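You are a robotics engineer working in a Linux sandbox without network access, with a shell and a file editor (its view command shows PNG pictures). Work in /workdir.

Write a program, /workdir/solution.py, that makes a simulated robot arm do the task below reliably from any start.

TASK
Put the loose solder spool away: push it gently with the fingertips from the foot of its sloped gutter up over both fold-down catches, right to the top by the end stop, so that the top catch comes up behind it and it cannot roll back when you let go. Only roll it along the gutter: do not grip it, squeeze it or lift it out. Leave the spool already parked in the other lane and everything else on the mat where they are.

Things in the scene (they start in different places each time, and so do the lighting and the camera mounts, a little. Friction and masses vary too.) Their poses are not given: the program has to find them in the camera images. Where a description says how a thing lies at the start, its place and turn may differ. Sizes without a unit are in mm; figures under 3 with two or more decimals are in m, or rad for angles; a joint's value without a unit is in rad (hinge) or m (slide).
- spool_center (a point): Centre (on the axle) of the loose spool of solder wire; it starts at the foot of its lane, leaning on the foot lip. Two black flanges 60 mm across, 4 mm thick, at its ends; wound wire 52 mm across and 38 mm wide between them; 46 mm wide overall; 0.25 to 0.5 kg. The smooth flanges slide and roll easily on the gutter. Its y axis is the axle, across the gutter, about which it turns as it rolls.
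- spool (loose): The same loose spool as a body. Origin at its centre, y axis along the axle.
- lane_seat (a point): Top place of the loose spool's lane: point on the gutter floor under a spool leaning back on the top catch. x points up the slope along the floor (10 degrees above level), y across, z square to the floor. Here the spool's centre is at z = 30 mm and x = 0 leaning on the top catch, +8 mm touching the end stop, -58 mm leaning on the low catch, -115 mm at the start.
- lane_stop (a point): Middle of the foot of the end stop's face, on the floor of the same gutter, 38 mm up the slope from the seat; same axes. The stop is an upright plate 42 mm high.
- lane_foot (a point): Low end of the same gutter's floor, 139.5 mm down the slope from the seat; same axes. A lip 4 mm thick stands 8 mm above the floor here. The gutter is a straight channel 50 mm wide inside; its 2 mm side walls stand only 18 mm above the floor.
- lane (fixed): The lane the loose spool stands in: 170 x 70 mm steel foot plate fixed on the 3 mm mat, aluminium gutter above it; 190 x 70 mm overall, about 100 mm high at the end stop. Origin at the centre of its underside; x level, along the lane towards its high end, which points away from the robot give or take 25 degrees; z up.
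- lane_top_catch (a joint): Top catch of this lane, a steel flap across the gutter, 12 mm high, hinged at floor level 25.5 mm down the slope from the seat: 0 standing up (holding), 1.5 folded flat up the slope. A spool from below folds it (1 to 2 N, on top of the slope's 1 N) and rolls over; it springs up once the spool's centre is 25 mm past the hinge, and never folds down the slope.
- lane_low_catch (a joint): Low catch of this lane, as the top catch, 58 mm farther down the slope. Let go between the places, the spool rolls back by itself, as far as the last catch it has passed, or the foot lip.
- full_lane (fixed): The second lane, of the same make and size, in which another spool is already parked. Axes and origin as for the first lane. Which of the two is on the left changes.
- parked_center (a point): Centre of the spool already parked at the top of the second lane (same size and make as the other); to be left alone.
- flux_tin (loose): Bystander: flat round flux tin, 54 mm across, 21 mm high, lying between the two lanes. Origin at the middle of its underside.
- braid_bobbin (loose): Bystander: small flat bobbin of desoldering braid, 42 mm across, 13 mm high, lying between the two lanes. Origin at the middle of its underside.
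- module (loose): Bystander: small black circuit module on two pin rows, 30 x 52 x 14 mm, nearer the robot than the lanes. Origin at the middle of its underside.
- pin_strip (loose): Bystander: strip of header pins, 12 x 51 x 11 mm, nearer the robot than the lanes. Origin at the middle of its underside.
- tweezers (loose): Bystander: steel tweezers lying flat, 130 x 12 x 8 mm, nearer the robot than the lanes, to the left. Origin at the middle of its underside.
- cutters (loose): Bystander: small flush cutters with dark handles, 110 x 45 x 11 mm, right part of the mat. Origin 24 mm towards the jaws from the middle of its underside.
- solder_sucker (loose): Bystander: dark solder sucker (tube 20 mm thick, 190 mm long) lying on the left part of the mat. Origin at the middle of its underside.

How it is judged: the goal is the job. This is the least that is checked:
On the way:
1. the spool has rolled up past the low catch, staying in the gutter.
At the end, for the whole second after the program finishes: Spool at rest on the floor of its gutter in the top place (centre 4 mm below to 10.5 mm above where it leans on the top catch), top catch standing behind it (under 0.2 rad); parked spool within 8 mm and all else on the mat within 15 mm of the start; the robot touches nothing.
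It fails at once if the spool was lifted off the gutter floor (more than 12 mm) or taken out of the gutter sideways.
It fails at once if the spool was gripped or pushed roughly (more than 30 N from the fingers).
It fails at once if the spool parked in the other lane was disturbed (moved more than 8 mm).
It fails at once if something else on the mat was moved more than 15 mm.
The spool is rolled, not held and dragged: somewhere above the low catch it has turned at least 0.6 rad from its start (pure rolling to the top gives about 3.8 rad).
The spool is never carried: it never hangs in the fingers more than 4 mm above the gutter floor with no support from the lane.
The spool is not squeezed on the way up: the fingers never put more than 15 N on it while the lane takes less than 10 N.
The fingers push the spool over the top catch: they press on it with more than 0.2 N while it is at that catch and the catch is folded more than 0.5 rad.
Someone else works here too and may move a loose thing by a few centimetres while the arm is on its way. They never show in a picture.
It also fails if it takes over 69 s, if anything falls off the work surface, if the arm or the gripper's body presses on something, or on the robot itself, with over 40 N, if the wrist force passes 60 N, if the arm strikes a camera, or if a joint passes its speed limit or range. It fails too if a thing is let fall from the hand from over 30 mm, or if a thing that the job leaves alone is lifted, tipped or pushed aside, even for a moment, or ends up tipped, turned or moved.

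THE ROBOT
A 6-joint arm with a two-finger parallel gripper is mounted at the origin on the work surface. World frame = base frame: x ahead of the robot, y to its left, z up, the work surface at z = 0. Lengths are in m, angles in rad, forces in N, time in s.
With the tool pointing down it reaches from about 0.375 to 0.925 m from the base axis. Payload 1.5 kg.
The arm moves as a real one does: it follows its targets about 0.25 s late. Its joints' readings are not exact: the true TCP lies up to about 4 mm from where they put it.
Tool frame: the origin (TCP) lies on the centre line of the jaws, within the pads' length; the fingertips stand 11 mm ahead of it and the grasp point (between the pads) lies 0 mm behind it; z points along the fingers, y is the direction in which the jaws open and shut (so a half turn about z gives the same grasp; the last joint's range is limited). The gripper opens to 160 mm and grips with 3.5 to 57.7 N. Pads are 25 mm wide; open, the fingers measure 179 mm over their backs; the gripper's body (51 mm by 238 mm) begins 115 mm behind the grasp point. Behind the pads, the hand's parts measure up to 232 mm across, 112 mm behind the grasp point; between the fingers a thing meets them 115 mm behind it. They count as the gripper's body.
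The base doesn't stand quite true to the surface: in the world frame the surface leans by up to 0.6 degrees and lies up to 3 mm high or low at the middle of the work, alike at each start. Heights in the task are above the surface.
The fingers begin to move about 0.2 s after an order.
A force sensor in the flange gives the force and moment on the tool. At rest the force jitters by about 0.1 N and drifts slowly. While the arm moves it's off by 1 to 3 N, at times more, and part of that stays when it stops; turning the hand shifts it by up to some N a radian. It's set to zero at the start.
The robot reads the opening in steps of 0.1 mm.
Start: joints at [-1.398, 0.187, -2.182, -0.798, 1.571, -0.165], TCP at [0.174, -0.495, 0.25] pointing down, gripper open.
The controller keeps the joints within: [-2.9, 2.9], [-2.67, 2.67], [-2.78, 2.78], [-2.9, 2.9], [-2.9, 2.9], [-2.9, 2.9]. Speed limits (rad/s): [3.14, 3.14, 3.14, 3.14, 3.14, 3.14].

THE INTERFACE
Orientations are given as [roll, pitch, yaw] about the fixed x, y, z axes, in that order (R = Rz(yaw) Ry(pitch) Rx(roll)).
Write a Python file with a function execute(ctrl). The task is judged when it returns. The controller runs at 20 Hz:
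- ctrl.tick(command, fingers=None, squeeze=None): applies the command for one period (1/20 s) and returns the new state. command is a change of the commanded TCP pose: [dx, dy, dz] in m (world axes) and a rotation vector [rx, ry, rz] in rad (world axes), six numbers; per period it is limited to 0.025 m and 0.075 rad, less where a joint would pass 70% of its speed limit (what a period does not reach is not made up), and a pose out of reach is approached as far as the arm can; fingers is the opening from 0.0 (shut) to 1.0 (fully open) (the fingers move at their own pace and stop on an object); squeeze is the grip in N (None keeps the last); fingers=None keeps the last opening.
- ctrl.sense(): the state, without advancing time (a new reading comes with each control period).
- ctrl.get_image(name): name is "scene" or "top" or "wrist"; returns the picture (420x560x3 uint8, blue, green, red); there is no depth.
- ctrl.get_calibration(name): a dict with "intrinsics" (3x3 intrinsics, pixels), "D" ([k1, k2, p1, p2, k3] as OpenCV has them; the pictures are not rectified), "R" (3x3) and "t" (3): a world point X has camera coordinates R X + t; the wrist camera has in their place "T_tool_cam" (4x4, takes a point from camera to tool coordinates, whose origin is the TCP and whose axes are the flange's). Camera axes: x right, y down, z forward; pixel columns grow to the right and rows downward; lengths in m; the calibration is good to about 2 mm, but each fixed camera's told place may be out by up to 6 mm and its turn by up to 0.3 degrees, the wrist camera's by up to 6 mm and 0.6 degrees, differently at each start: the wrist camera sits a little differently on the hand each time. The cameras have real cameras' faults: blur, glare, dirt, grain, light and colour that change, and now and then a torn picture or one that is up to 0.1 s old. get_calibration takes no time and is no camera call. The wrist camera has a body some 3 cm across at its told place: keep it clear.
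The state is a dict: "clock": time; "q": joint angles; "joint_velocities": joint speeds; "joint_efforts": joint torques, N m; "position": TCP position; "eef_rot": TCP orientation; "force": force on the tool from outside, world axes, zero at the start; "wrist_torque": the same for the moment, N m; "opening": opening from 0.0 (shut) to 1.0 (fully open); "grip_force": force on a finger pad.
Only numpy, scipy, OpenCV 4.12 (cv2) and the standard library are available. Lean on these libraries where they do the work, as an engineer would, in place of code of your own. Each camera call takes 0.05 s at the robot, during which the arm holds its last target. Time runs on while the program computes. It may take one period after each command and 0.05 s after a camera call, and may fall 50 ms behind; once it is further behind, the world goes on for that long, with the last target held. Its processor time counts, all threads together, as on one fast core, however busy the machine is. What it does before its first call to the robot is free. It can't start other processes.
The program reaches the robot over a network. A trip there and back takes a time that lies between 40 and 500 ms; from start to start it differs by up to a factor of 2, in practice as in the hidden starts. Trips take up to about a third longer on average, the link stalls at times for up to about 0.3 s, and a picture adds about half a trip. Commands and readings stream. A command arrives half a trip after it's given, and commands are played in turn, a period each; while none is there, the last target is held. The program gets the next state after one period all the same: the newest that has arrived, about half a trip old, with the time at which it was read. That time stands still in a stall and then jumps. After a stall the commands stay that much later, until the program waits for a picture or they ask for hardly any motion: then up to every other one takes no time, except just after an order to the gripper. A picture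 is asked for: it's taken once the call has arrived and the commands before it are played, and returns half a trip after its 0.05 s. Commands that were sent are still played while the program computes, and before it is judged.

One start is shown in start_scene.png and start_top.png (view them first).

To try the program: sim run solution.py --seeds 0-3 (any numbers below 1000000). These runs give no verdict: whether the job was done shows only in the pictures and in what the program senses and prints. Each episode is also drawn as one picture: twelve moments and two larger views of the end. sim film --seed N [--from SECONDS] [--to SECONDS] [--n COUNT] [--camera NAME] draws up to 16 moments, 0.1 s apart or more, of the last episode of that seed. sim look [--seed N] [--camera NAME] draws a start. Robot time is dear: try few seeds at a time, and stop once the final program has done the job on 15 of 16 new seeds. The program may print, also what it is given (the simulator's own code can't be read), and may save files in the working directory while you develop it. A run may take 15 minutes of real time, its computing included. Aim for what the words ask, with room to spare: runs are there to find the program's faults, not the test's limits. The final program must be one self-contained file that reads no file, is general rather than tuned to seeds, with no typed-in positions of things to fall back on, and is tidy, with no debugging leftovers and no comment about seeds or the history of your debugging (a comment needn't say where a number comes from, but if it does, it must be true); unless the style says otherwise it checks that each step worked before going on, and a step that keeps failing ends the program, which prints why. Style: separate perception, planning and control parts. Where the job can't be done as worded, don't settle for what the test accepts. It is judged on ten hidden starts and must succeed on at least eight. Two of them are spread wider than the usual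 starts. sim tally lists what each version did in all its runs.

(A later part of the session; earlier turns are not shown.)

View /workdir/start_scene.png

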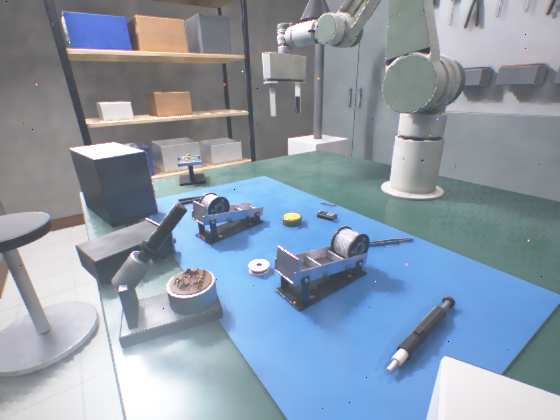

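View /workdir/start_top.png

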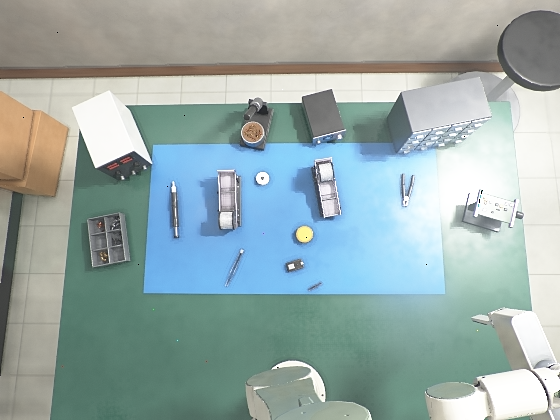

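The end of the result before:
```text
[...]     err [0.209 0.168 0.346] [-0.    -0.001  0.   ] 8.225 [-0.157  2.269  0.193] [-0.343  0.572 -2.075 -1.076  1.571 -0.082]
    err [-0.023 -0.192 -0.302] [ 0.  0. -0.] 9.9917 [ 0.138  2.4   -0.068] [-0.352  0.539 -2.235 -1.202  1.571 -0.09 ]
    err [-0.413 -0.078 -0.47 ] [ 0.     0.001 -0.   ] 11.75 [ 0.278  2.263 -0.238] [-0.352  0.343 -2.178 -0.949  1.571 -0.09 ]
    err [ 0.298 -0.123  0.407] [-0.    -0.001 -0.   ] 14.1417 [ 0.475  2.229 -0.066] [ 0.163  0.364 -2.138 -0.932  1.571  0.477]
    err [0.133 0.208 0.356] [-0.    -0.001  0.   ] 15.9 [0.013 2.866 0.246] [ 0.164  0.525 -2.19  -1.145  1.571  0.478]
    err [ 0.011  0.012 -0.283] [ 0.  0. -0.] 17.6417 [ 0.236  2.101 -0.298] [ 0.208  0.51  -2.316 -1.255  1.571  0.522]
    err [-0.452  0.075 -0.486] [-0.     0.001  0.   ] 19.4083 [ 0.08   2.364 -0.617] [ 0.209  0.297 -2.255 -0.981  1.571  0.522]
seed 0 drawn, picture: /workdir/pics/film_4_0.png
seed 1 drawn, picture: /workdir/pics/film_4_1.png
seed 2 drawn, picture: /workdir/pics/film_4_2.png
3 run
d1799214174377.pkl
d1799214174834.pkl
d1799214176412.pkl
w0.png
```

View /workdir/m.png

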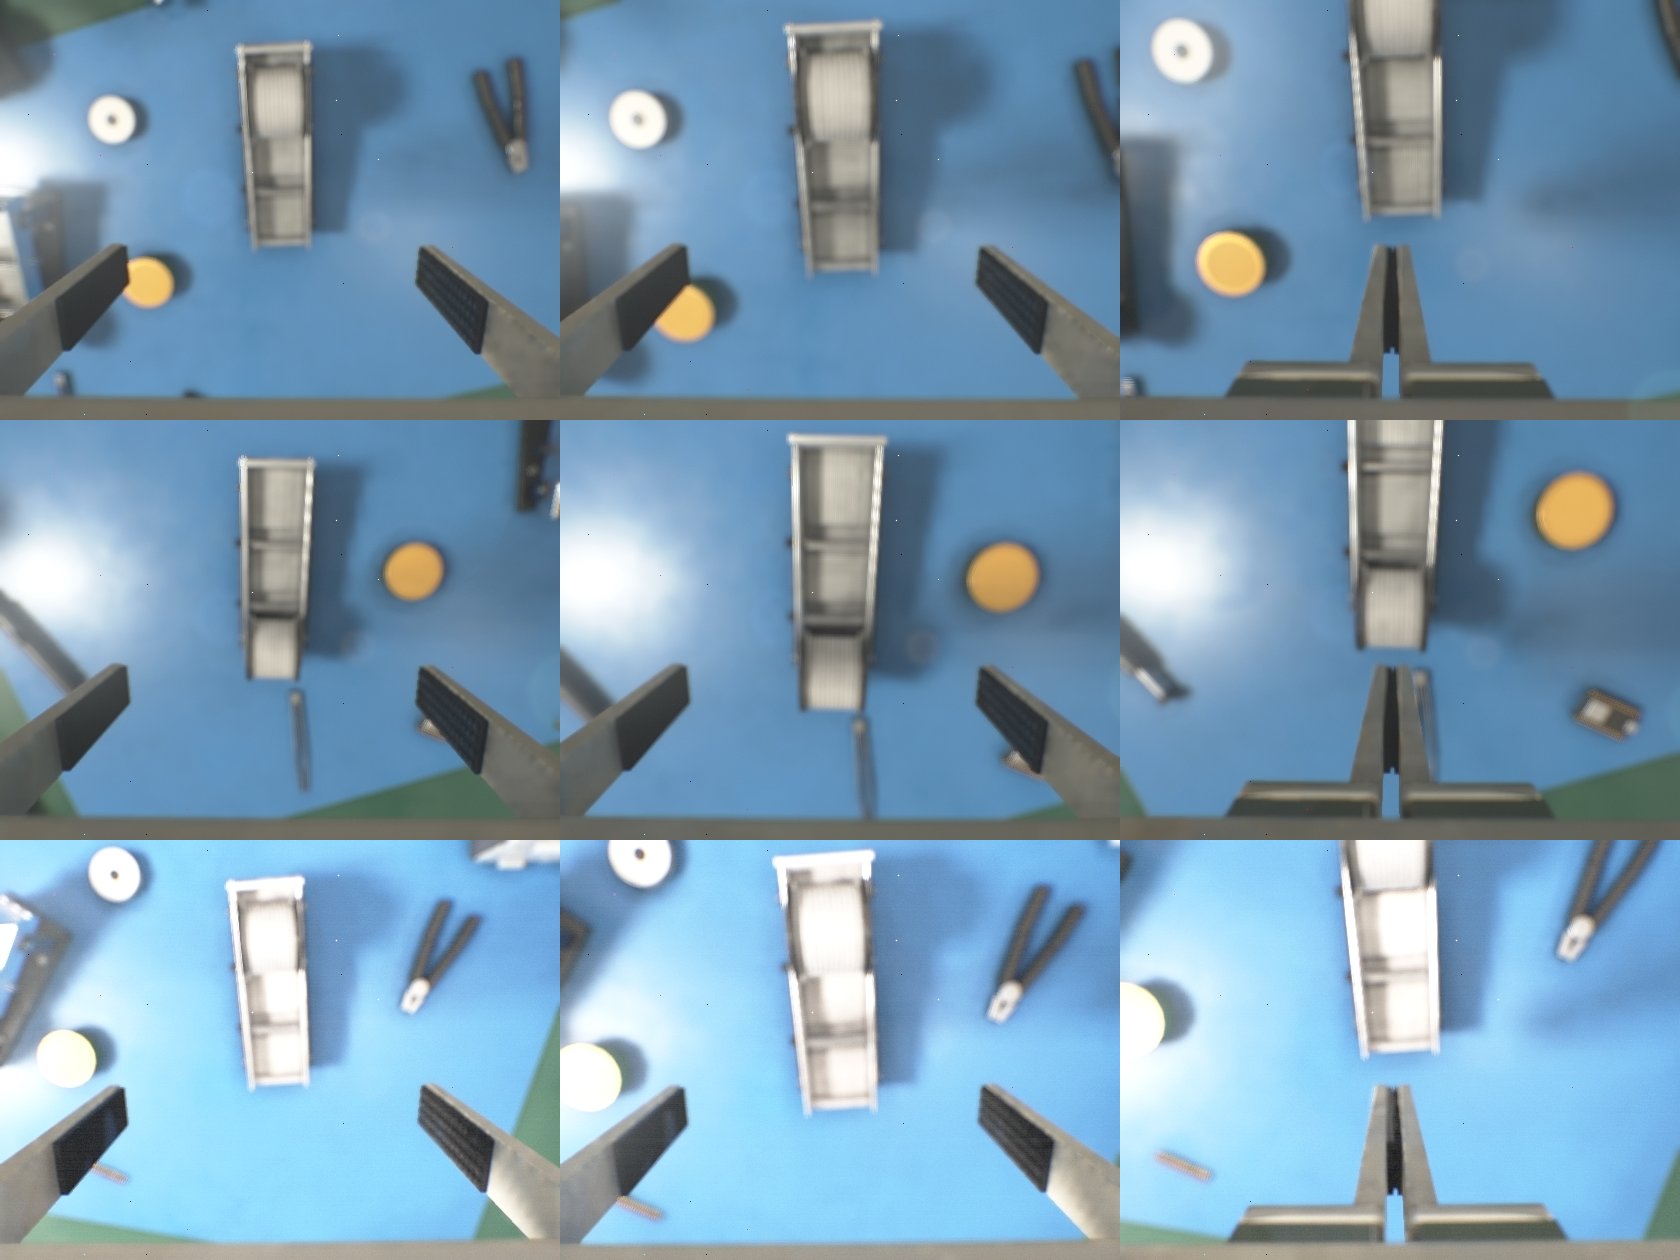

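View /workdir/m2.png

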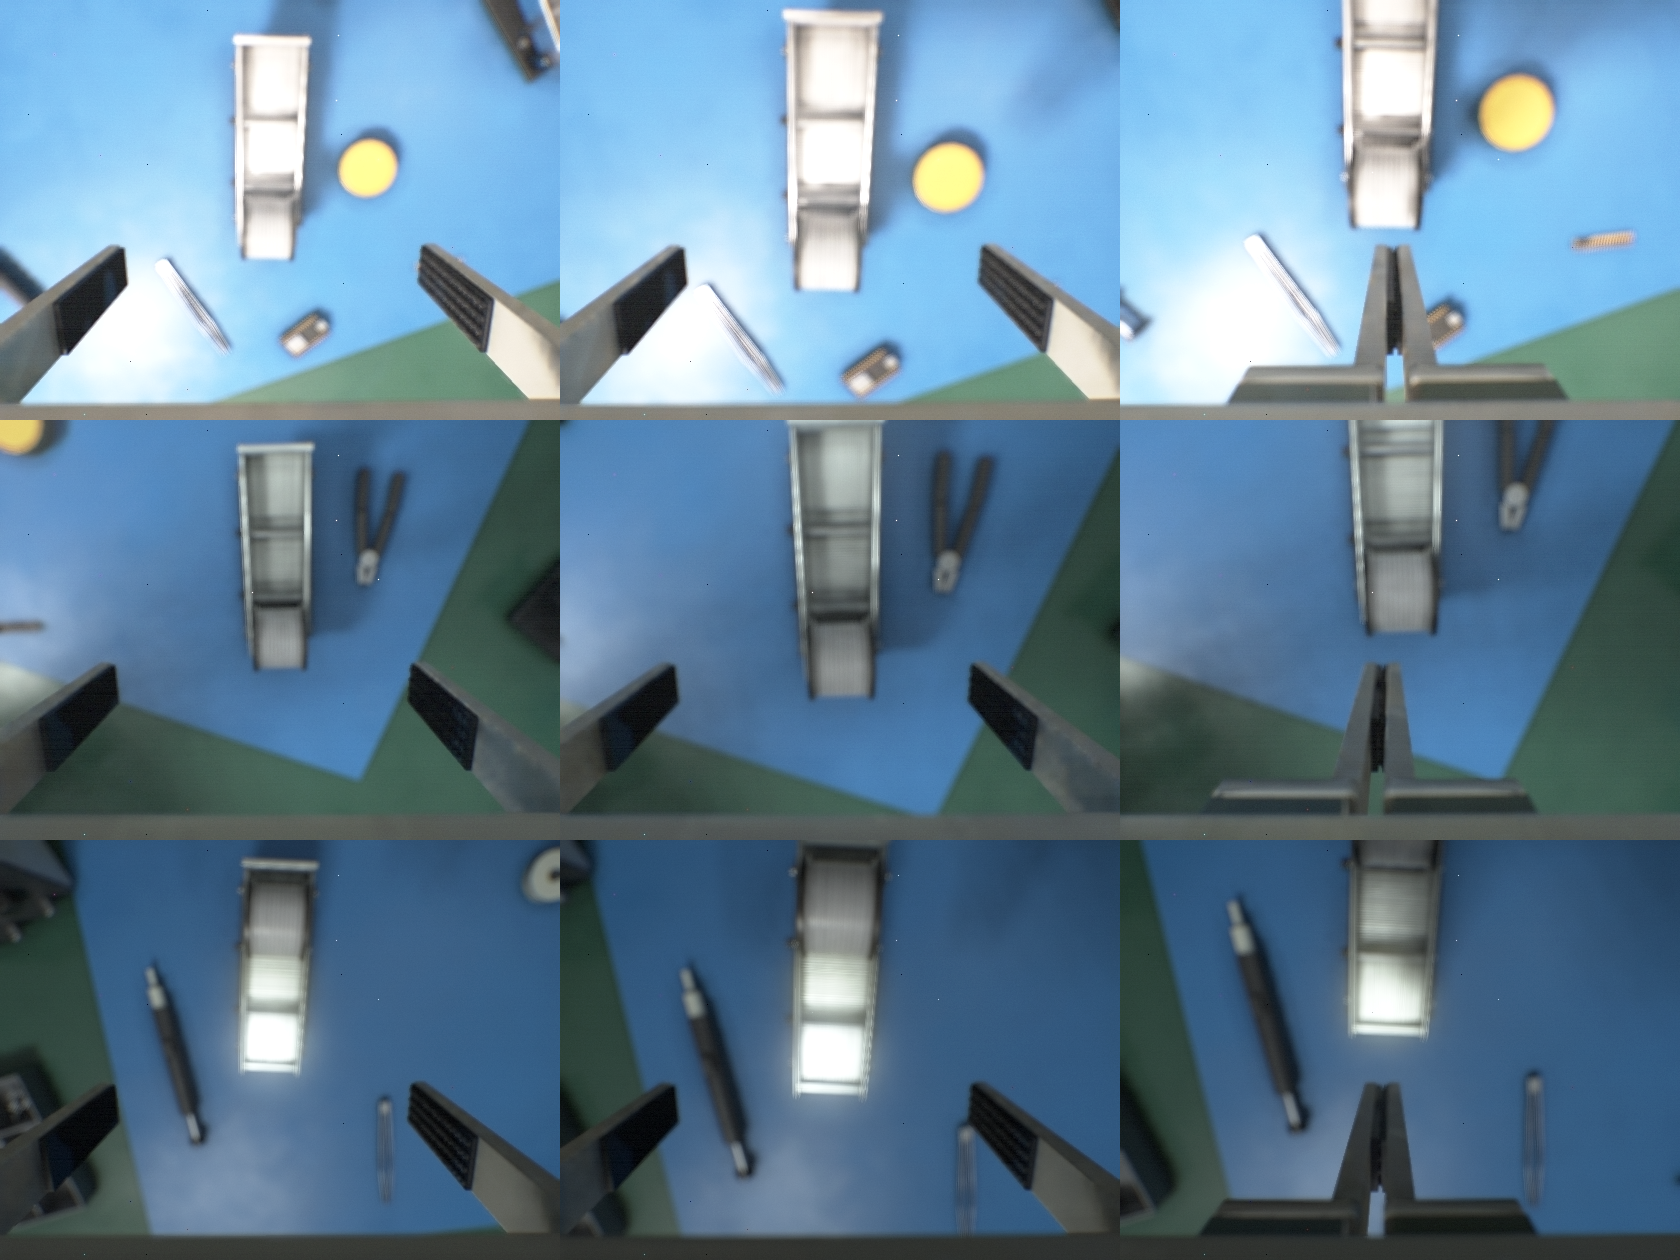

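```bash
cd /workdir; cat > v2.py <<'E'
import pickle,glob,cv2,numpy as np
np.set_printoptions(precision=4,suppress=True)
rows=[]
for f in sorted(glob.glob('data/d*.pkl')):
    D=pickle.load(open(f,'rb')); c=D['cal']['wrist']; T=np.linalg.inv(c['T_tool_cam']); print(c['T_tool_cam'],c['intrinsics'])
    w={s[1]:s for s in D['shots'] if s[0]=='wrist'}
    row=[]
    for tag,x0 in (('A0',30),('A0',360),('C0',190)):
        im=w[tag][2]; h=w[tag][3]['opening']*.08
        k=4; big=cv2.resize(im[230:390,x0:x0+160],None,fx=k,fy=k,interpolation=cv2.INTER_CUBIC)
        P=np.array([[x,s*y,z] for s in(1,-1) for x in(.0125,-.0125) for y in(h,h+.0095) for z in(.011,-.04)])
        uv=cv2.projectPoints(P,cv2.Rodrigues(T[:3,:3])[0],T[:3,3],c['intrinsics'],c['D'])[0][:,0]
        for u in uv: cv2.circle(big,tuple(((u-[x0,230]+.5)*k).astype(int)),3,(0,0,255),-1)
        row.append(big)
    rows.append(np.hstack(row))
cv2.imwrite('m.png',np.vstack(rows))
E
python3 v2.py
```

View /workdir/m.png

```text
[[ 0.0005 -0.9732 -0.2301  0.0713]
 [ 1.      0.0004  0.0005  0.002 ]
 [-0.0004 -0.2301  0.9732 -0.1874]
 [ 0.      0.      0.      1.    ]] [[381.045    0.     272.2025]
 [  0.     379.995  211.88  ]
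 [  0.       0.       1.    ]]
[[ 0.0005 -0.9732 -0.2301  0.0713]
 [ 1.      0.0004  0.0005  0.0019]
 [-0.0004 -0.2301  0.9732 -0.1874]
 [ 0.      0.      0.      1.    ]] [[381.045    0.     272.2025]
 [  0.     379.995  211.88  ]
 [  0.       0.       1.    ]]
[[ 0.0005 -0.9732 -0.2301  0.0713]
 [ 1.      0.0004  0.0005  0.0019]
 [-0.0004 -0.2301  0.9732 -0.1874]
 [ 0.      0.      0.      1.    ]] [[381.045    0.     272.2025]
 [  0.     379.995  211.88  ]
 [  0.       0.       1.    ]]
```

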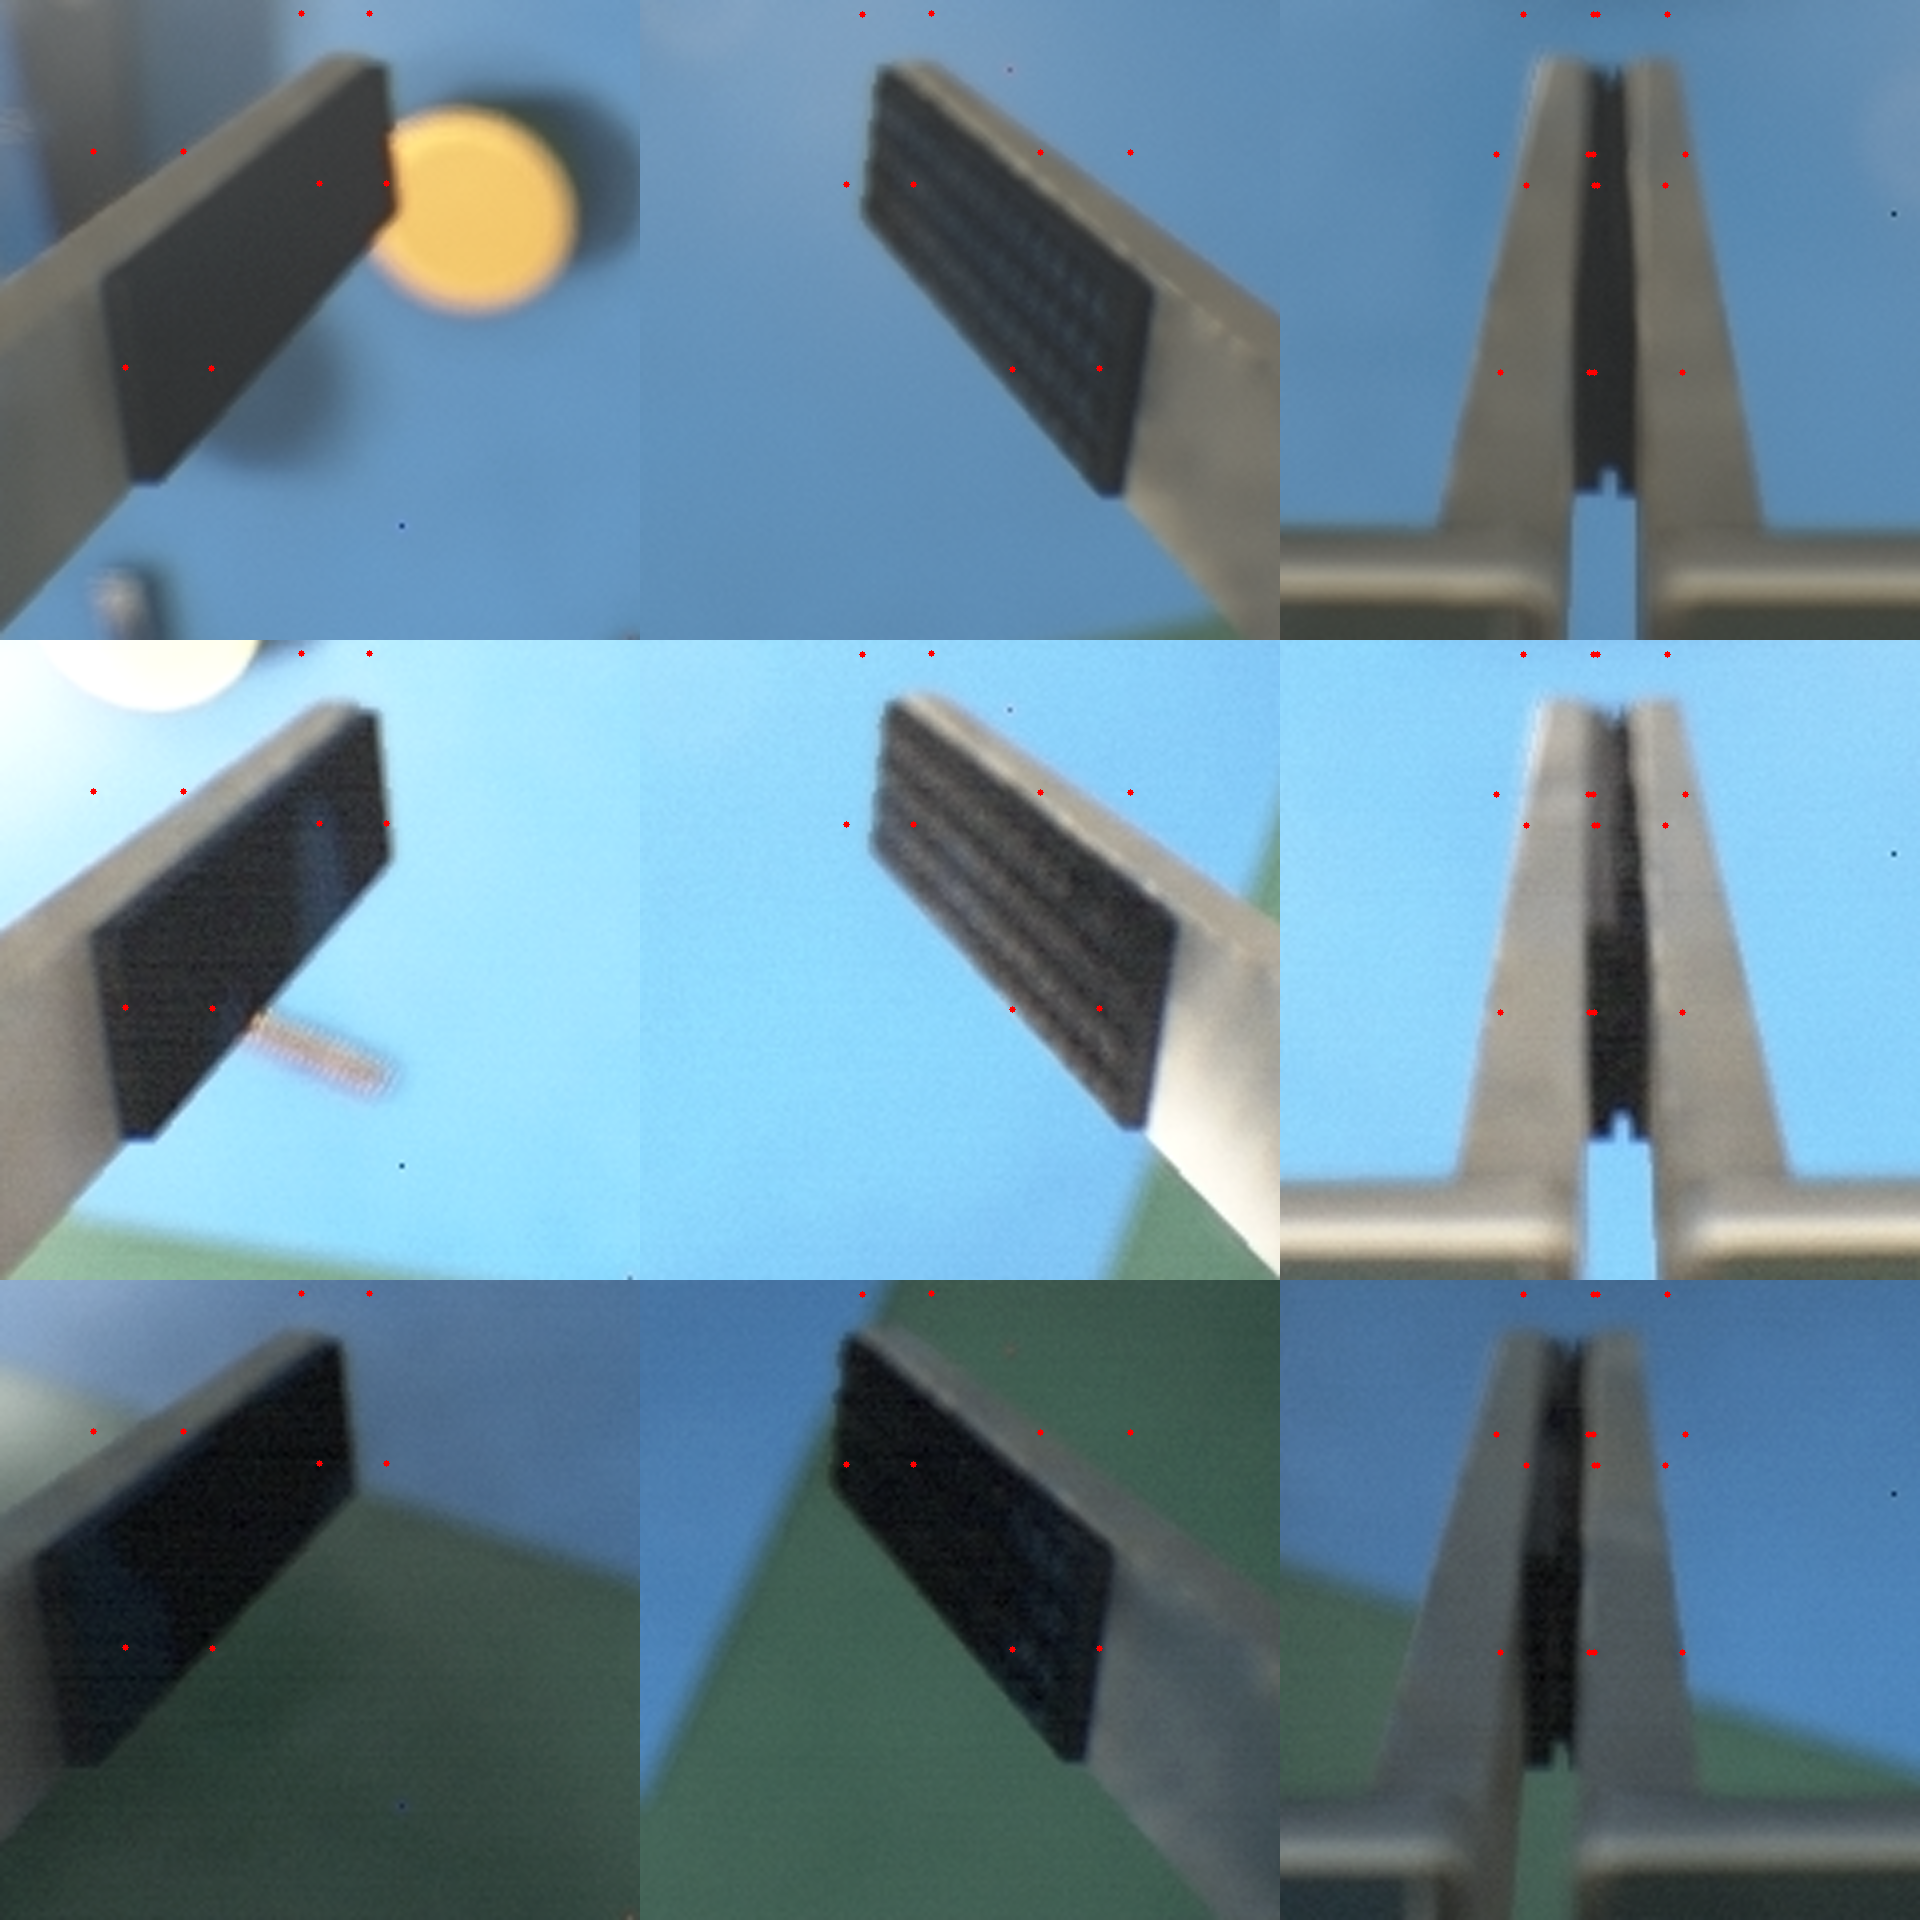

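```bash
cd /workdir; cat > fit.py <<'E'
import pickle,glob,cv2,numpy as np,itertools
from scipy.spatial.transform import Rotation as Rot
from scipy.optimize import least_squares
from scipy.ndimage import gaussian_filter1d
np.set_printoptions(precision=2,suppress=True,linewidth=200)
def pose(R,t):
    T=np.eye(4);T[:3,:3]=R;T[:3,3]=t;return T
def tf(T,P): return P@T[:3,:3].T+T[:3,3]
def proj(c,Tcw,P): # Tcw: object->cam
    return cv2.projectPoints(tf(Tcw,P),np.zeros(3),np.zeros(3),c['intrinsics'],c['D'])[0][:,0]
def nudge(v): return pose(Rot.from_rotvec(v[3:]).as_matrix(),v[:3])
def search(f,uv,n,reach):
    s=np.arange(-reach-2,reach+2.01,.5)
    g=(uv[:,None]+s[None,:,None]*n[:,None]).astype(np.float32)
    p=cv2.remap(f,g,None,cv2.INTER_LINEAR,borderMode=cv2.BORDER_REPLICATE)
    d=gaussian_filter1d(p,2,axis=1,order=1)[:,4:-4]; k=d.argmax(1); ok=(k>0)&(k<d.shape[1]-1); k=k.clip(1,d.shape[1]-2); i=np.arange(len(k))
    a,b,c=d[i,k-1],d[i,k],d[i,k+1]
    off=s[4:-4][k]+.5*.5*(a-c)/np.minimum(a-2*b+c,-1e-9)
    return np.where(ok,off,0),ok&(b>.3*np.median(b))
def outline(parts,c,T,step=3):
    hs=[]
    for V in parts:
        u=proj(c,T,V); h=cv2.convexHull(u.astype(np.float32),returnPoints=False)[:,0]; hs.append((h,u))
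    out=[]
    for k,(h,u) in enumerate(hs):
        cen=u.mean(0)
        for a,b in zip(h,np.roll(h,-1)):
            e=u[b]-u[a];L=np.linalg.norm(e); m=int(round(L/step))
            if m==0: continue
            n=np.array([e[1],-e[0]])/L; n*=np.sign(n@(u[a]-cen))
            for t in (np.arange(m)+.5)/m:
                q=u[a]+t*e
                if any(cv2.pointPolygonTest(u2[h2].astype(np.float32),tuple(q+n*.5),False)>0 for j,(h2,u2) in enumerate(hs) if j!=k): continue
                out.append((k,a,b,t,*n))
    return np.array(out)
def pts(parts,o):
    off=np.cumsum([0]+[len(p) for p in parts]);V=np.vstack(parts);k=off[o[:,0].astype(int)]
    return V[k+o[:,1].astype(int)]*(1-o[:,3:4])+V[k+o[:,2].astype(int)]*o[:,3:4]
def pads(g,h):
    w0,w1,z1,th=g
    return [np.array([[sx*w,s*(h+y),z] for sx in(1,-1) for w,z in((w0,.011),(w1,z1)) for y in (0,th)]) for s in(1,-1)]
DS=[pickle.load(open(f,'rb')) for f in sorted(glob.glob('data/d*.pkl'))]
if __name__=='__main__':
  g=np.array([.0105,.012,-.04,.002]); N=len(DS); e=np.zeros((N,6)); e[:,1]=-.005; e[2,0]=.006; e[:2,0]=-.002
  for reach in (10,8,5,3,2,2):
    obs=[]
    for i,D in enumerate(DS):
        c=D['cal']['wrist']
        for n,tag,im,st in D['shots']:
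            if n=='wrist' and tag[0] in 'sAB':
                T=np.linalg.inv(c['T_tool_cam']@nudge(e[i])); P=pads(g,st['opening']*.08); o=outline(P,c,T); uv=proj(c,T,pts(P,o))
                f=np.log(im.max(2).astype(np.float32)+60)
                off,ok=search(f,uv,o[:,4:],reach); obs.append((i,st['opening']*.08,o[ok],(uv+off[:,None]*o[:,4:])[ok],im))
    def res(x):
        E=x[4:].reshape(N,6);r=[(E/[.004,.004,.004,.006,.006,.006]).ravel()*2]
        for i,h,o,q,_ in obs:
            c=DS[i]['cal']['wrist'];T=np.linalg.inv(c['T_tool_cam']@nudge(E[i]))
            r.append(((proj(c,T,pts(pads(x[:4],h),o))-q)*o[:,4:]).sum(1))
        return np.concatenate(r)
    r=least_squares(res,np.r_[g,e.ravel()],loss='soft_l1',x_scale=.001); g=r.x[:4];e=r.x[4:].reshape(N,6)
    print(g*1000,np.median(abs(r.fun)));print(e*1000)
  rows=[]
  for i,h,o,q,im in obs[1::5]:
    c=DS[i]['cal']['wrist'];T=np.linalg.inv(c['T_tool_cam']@nudge(e[i]))
    big=cv2.resize(im[230:370],None,fx=3,fy=3)
    for u in proj(c,T,pts(pads(g,h),o)): cv2.circle(big,tuple(((u-[0,230]+.5)*3).astype(int)),1,(0,0,255),-1)
    rows.append(big)
  cv2.imwrite('m.png',np.vstack(rows)); np.save('data/e.npy',e)
E
python3 fit.py
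```

View /workdir/m.png

```text
[ 10.79  11.49 -39.81   1.37] 0.5496742181179792
[[ -2.39  -6.46   1.26  -6.32   0.15  -7.17]
 [ -2.01  -4.01   3.46   4.98   0.99   8.67]
 [  6.53  -4.84   3.25  -4.4  -12.02  11.47]]
[ 10.67  11.33 -40.76   1.58] 0.4479227383673049
[[-2.1  -5.94  0.95 -2.31 -0.85 -5.3 ]
 [-2.37 -4.91  3.82  1.24  2.53  8.88]
 [ 3.6  -4.55  2.82 -2.28 -0.96  5.33]]
[ 10.7   11.41 -41.94   1.41] 0.42023678402073034
[[-2.04 -5.77  0.88 -1.9  -1.1  -5.33]
 [-2.16 -4.96  3.87  0.68  1.76  9.35]
 [ 3.87 -4.15  2.79 -0.35 -1.83  6.04]]
[ 10.77  11.53 -42.82   1.17] 0.42420286393635126
[[-1.77 -5.68  0.86 -1.91 -2.04 -4.65]
 [-1.94 -4.86  3.92  0.76  0.94  9.89]
 [ 3.77 -3.99  2.82  0.15 -1.46  6.08]]
[ 10.76  11.52 -42.95   1.19] 0.38876505156855645
[[-1.67 -5.6   0.64 -1.68 -2.51 -4.55]
 [-1.97 -4.98  3.97  0.32  1.01  9.73]
 [ 3.44 -4.02  2.95  0.37 -0.33  5.23]]
[ 10.75  11.51 -43.33   1.25] 0.38869012548648196
[[-1.57 -5.65  0.59 -1.93 -2.89 -4.44]
 [-2.1  -4.97  3.97  0.49  1.5   9.49]
 [ 3.26 -4.03  2.96  0.43  0.34  4.76]]
```

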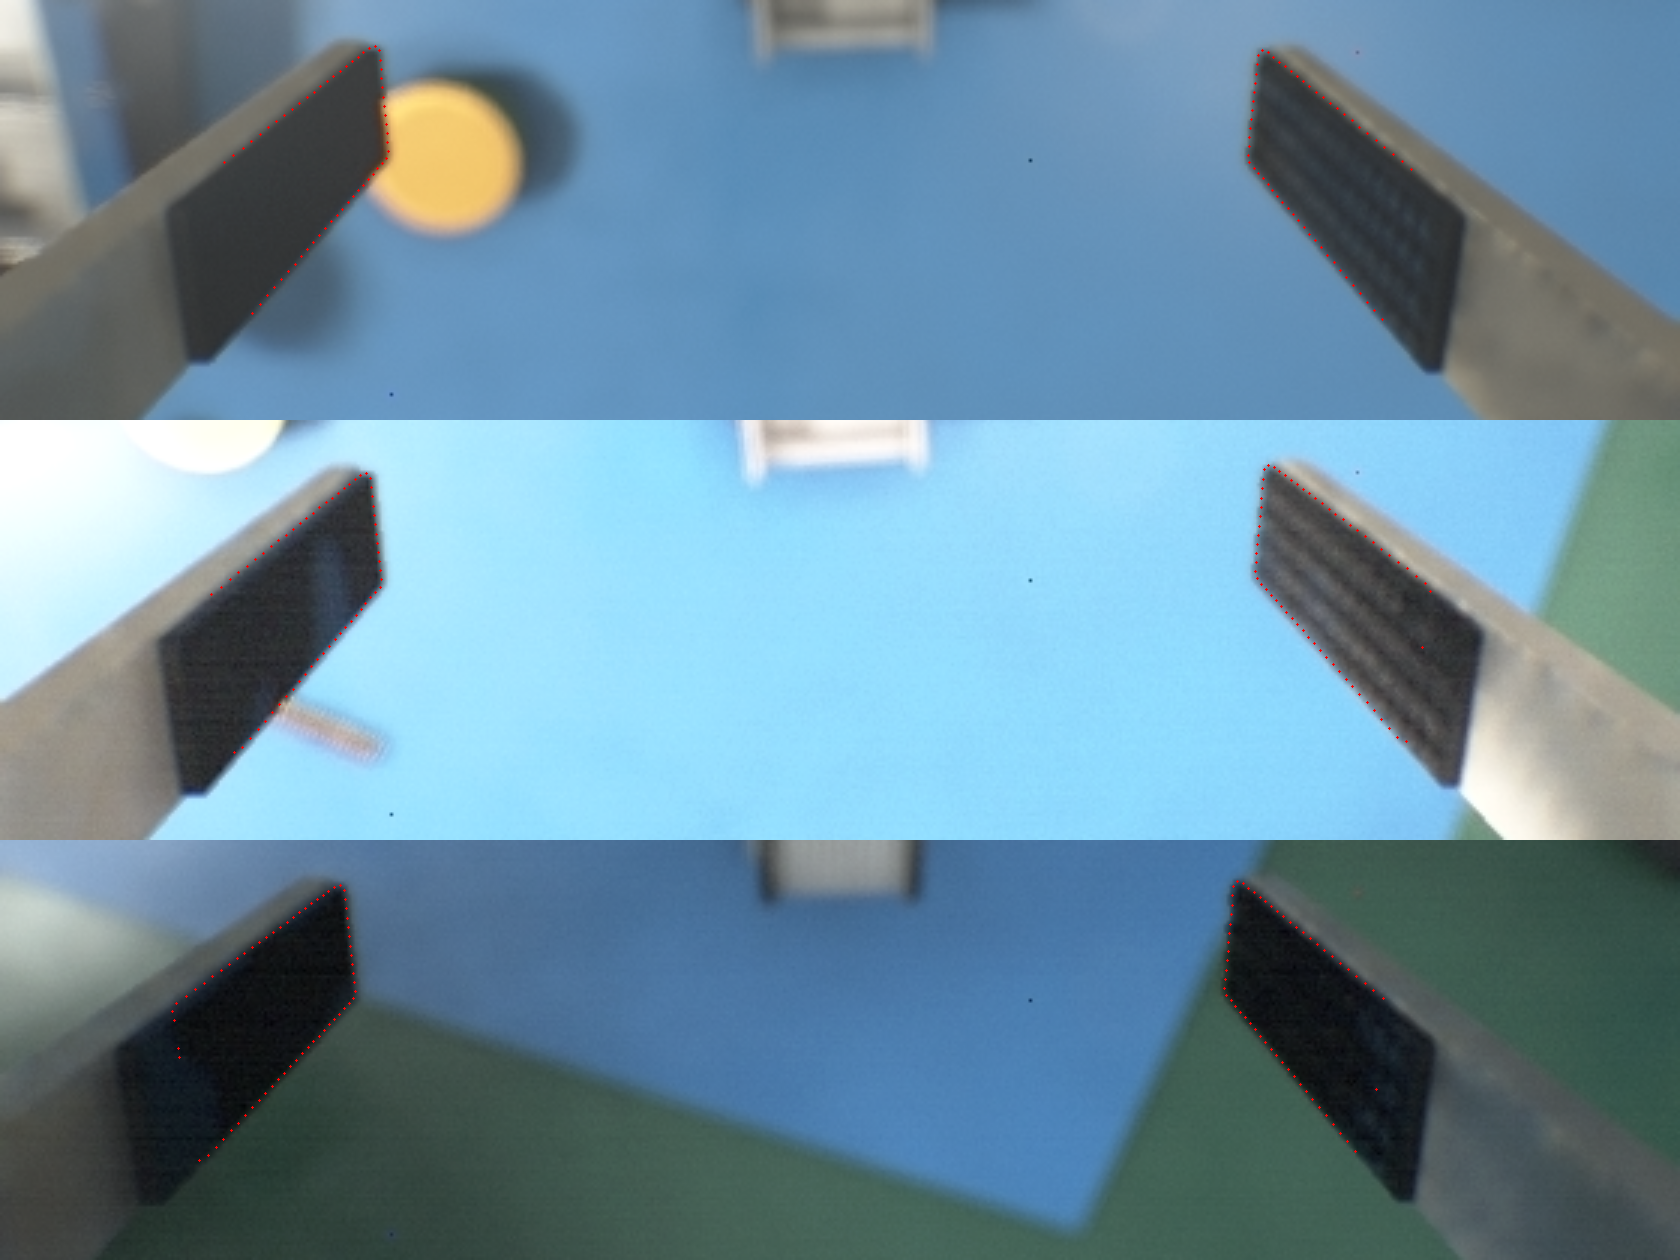

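```bash
cd /workdir; sed -i 's/g=np.array(\[.0105,.012,-.04,.002\])/g=np.array([.0107,.0117,-.053,.002])/' fit.py; python3 fit.py | tail -4
cat > fit2.py <<'E'
from fit import *
e=np.load('data/e.npy')
def box(x,y,z): return np.array(list(itertools.product(x,y,z)))
S=pose(Rot.from_euler('y',-10,degrees=True).as_matrix(),[0,0,0])
def disc(s,r,y): a=np.linspace(0,2*np.pi,24,endpoint=False); return np.array([[s+r*np.cos(t),v,.03+r*np.sin(t)] for t in a for v in y])
def lane(g,s):  # origin at seat, level axes
    H,xc,xe,xs,ws,xf=g
    P=[box((xf,xe),(-.027,-.025),(-.003,.018)),box((xf,xe),(.027,.025),(-.003,.018)),box((-.1395,xe),(-.026,.026),(-.003,0)),box((-.1395,-.1355),(-.026,.026),(0,.008)),box((.038,xs),(-ws,ws),(0,.042)),disc(s,.03,(.019,.023)),disc(s,.03,(-.019,-.023)),disc(s,.026,(-.019,.019))]
    return [tf(S,p) for p in P]+[box((xc-.085,xc+.085),(-.035,.035),(-H,-H+.003))]
g=np.array([.05,-.05,.042,.042,.027,-.1395])
loose=[1,1,0]
views=[];L=[]
for i,D in enumerate(DS):
    for k in (0,1):
        x,y,yaw,_=D['L'][k]; L.append([x+.048*np.cos(yaw),y+.048*np.sin(yaw),.053,yaw])
        for n,tag,im,st in D['shots']:
            c=D['cal'][n]
            if n=='wrist' and tag[-1]==str(k): T=np.linalg.inv(pose(Rot.from_euler('xyz',st['eef_rot']).as_matrix(),st['position'])@c['T_tool_cam']@nudge(e[i]))
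            elif n!='wrist': T=pose(c['R'],c['t'])
            else: continue
            if n=='top' and views and views[-1][2]=='top': continue
            views.append((i,2*i+k,n,c,T,im,-.115 if loose[i]==k else 0))
L=np.array(L); C=np.zeros((3,2,6))
def TT(v,L,C):
    i,l,n,c,T,im,s=v
    if n!='wrist': T=nudge(C[i,int(n=='top')])@T
    return T@pose(Rot.from_euler('z',L[l,3]).as_matrix(),L[l,:3])
for reach in (12,8,6,4,3,3,3):
    obs=[]
    for v in views:
        c=v[3];T=TT(v,L,C);P=lane(g,v[6]);o=outline(P,c,T);uv=proj(c,T,pts(P,o));f=v[5][...,0].astype(np.float32)-v[5][...,2]
        off,ok=search(f,uv,o[:,4:],reach if v[2]=='wrist' else min(reach,4)); ok&=uv[:,1]>5;obs.append((o[ok],(uv+off[:,None]*o[:,4:])[ok]))
    def res(x):
        G=x[:6];l=x[6:30].reshape(6,4);cc=x[30:].reshape(3,2,6);r=[(cc/.003).ravel()]
        PP={s:lane(G,s) for s in(0,-.115)}
        for v,(o,q) in zip(views,obs): r.append(((proj(v[3],TT(v,l,cc),pts(PP[v[6]],o))-q)*o[:,4:]).sum(1))
        return np.concatenate(r)
    r=least_squares(res,np.r_[g,L.ravel(),C.ravel()],loss='cauchy',x_scale=.001,max_nfev=12);g=r.x[:6];L=r.x[6:30].reshape(6,4);C=r.x[30:].reshape(3,2,6)
    print(g*1000,np.median(abs(r.fun)))
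print(L*1000,C*1000)
T_=[]
for v,(o,q) in zip(views,obs):
    P=lane(g,v[6]);T=TT(v,L,C);o=outline(P,v[3],T);uv=proj(v[3],T,pts(P,o));cen=(uv.max(0)+uv.min(0))/2;k=400/max(np.ptp(uv,axis=0).max()*1.15,1)
    M=np.array([[k,0,190-k*cen[0]],[0,k,200-k*cen[1]]]);b=cv2.warpAffine(v[5],M,(380,400),flags=cv2.INTER_CUBIC)
    for u in uv*k+M[:,2]: cv2.circle(b,tuple(np.round(u).astype(int)),1,(0,0,255),-1)
    T_.append(b)
cv2.imwrite('m.png',np.vstack([np.hstack(T_[i*5:i*5+5]) for i in (0,1,3,4,5)]))
E
python3 fit2.py
```

View /workdir/m.png

```text
[ 10.43  11.11 -53.98   2.4 ] 0.3539751166059849
[[-0.21 -6.36  0.82 -3.26 -8.03 -1.72]
 [-2.41 -5.51  3.52 -0.78  2.64  8.53]
 [ 4.2  -4.62  2.94 -0.94 -3.01  6.92]]
[  49.26  -48.78   42.76   40.51   26.81 -138.41] 1.0902628496499318
[  45.54  -45.38   45.24   43.13   26.85 -136.71] 0.5840610154391586
[  45.64  -45.5    45.25   43.06   27.34 -137.64] 0.5303264478325573
[  45.72  -45.72   45.26   42.99   27.34 -137.66] 0.5199222107738555
[  45.59  -45.6    45.35   43.08   27.33 -137.62] 0.5016447637931389
[  45.54  -45.52   45.38   43.12   27.33 -137.52] 0.5010980969955491
[  45.55  -45.58   45.37   43.11   27.33 -137.58] 0.49510587727345623
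[[ 679.49 -144.64   43.   -220.93]
 [ 628.38  142.93   42.96 -336.07]
 [ 649.24 -171.61   45.39  276.38]
 [ 595.82   64.46   45.06 -401.78]
 [ 547.2  -280.53   43.06  381.38]
 [ 668.02  288.54   45.95 -158.89]] [[[  0.82  -0.75   0.96  -2.19  -0.84   0.19]
  [  0.06  -0.76 -12.68   8.44   0.11   0.09]]

 [[ -1.47  -8.09   2.81  -1.25  -0.23   0.07]
  [  0.03  -1.4  -12.92   6.3   -0.26   1.44]]

 [[ -1.14   1.23  -0.54  -0.99  -3.39   5.33]
  [ -1.     0.52  -6.28  -0.48  -5.4   -1.1 ]]]
```

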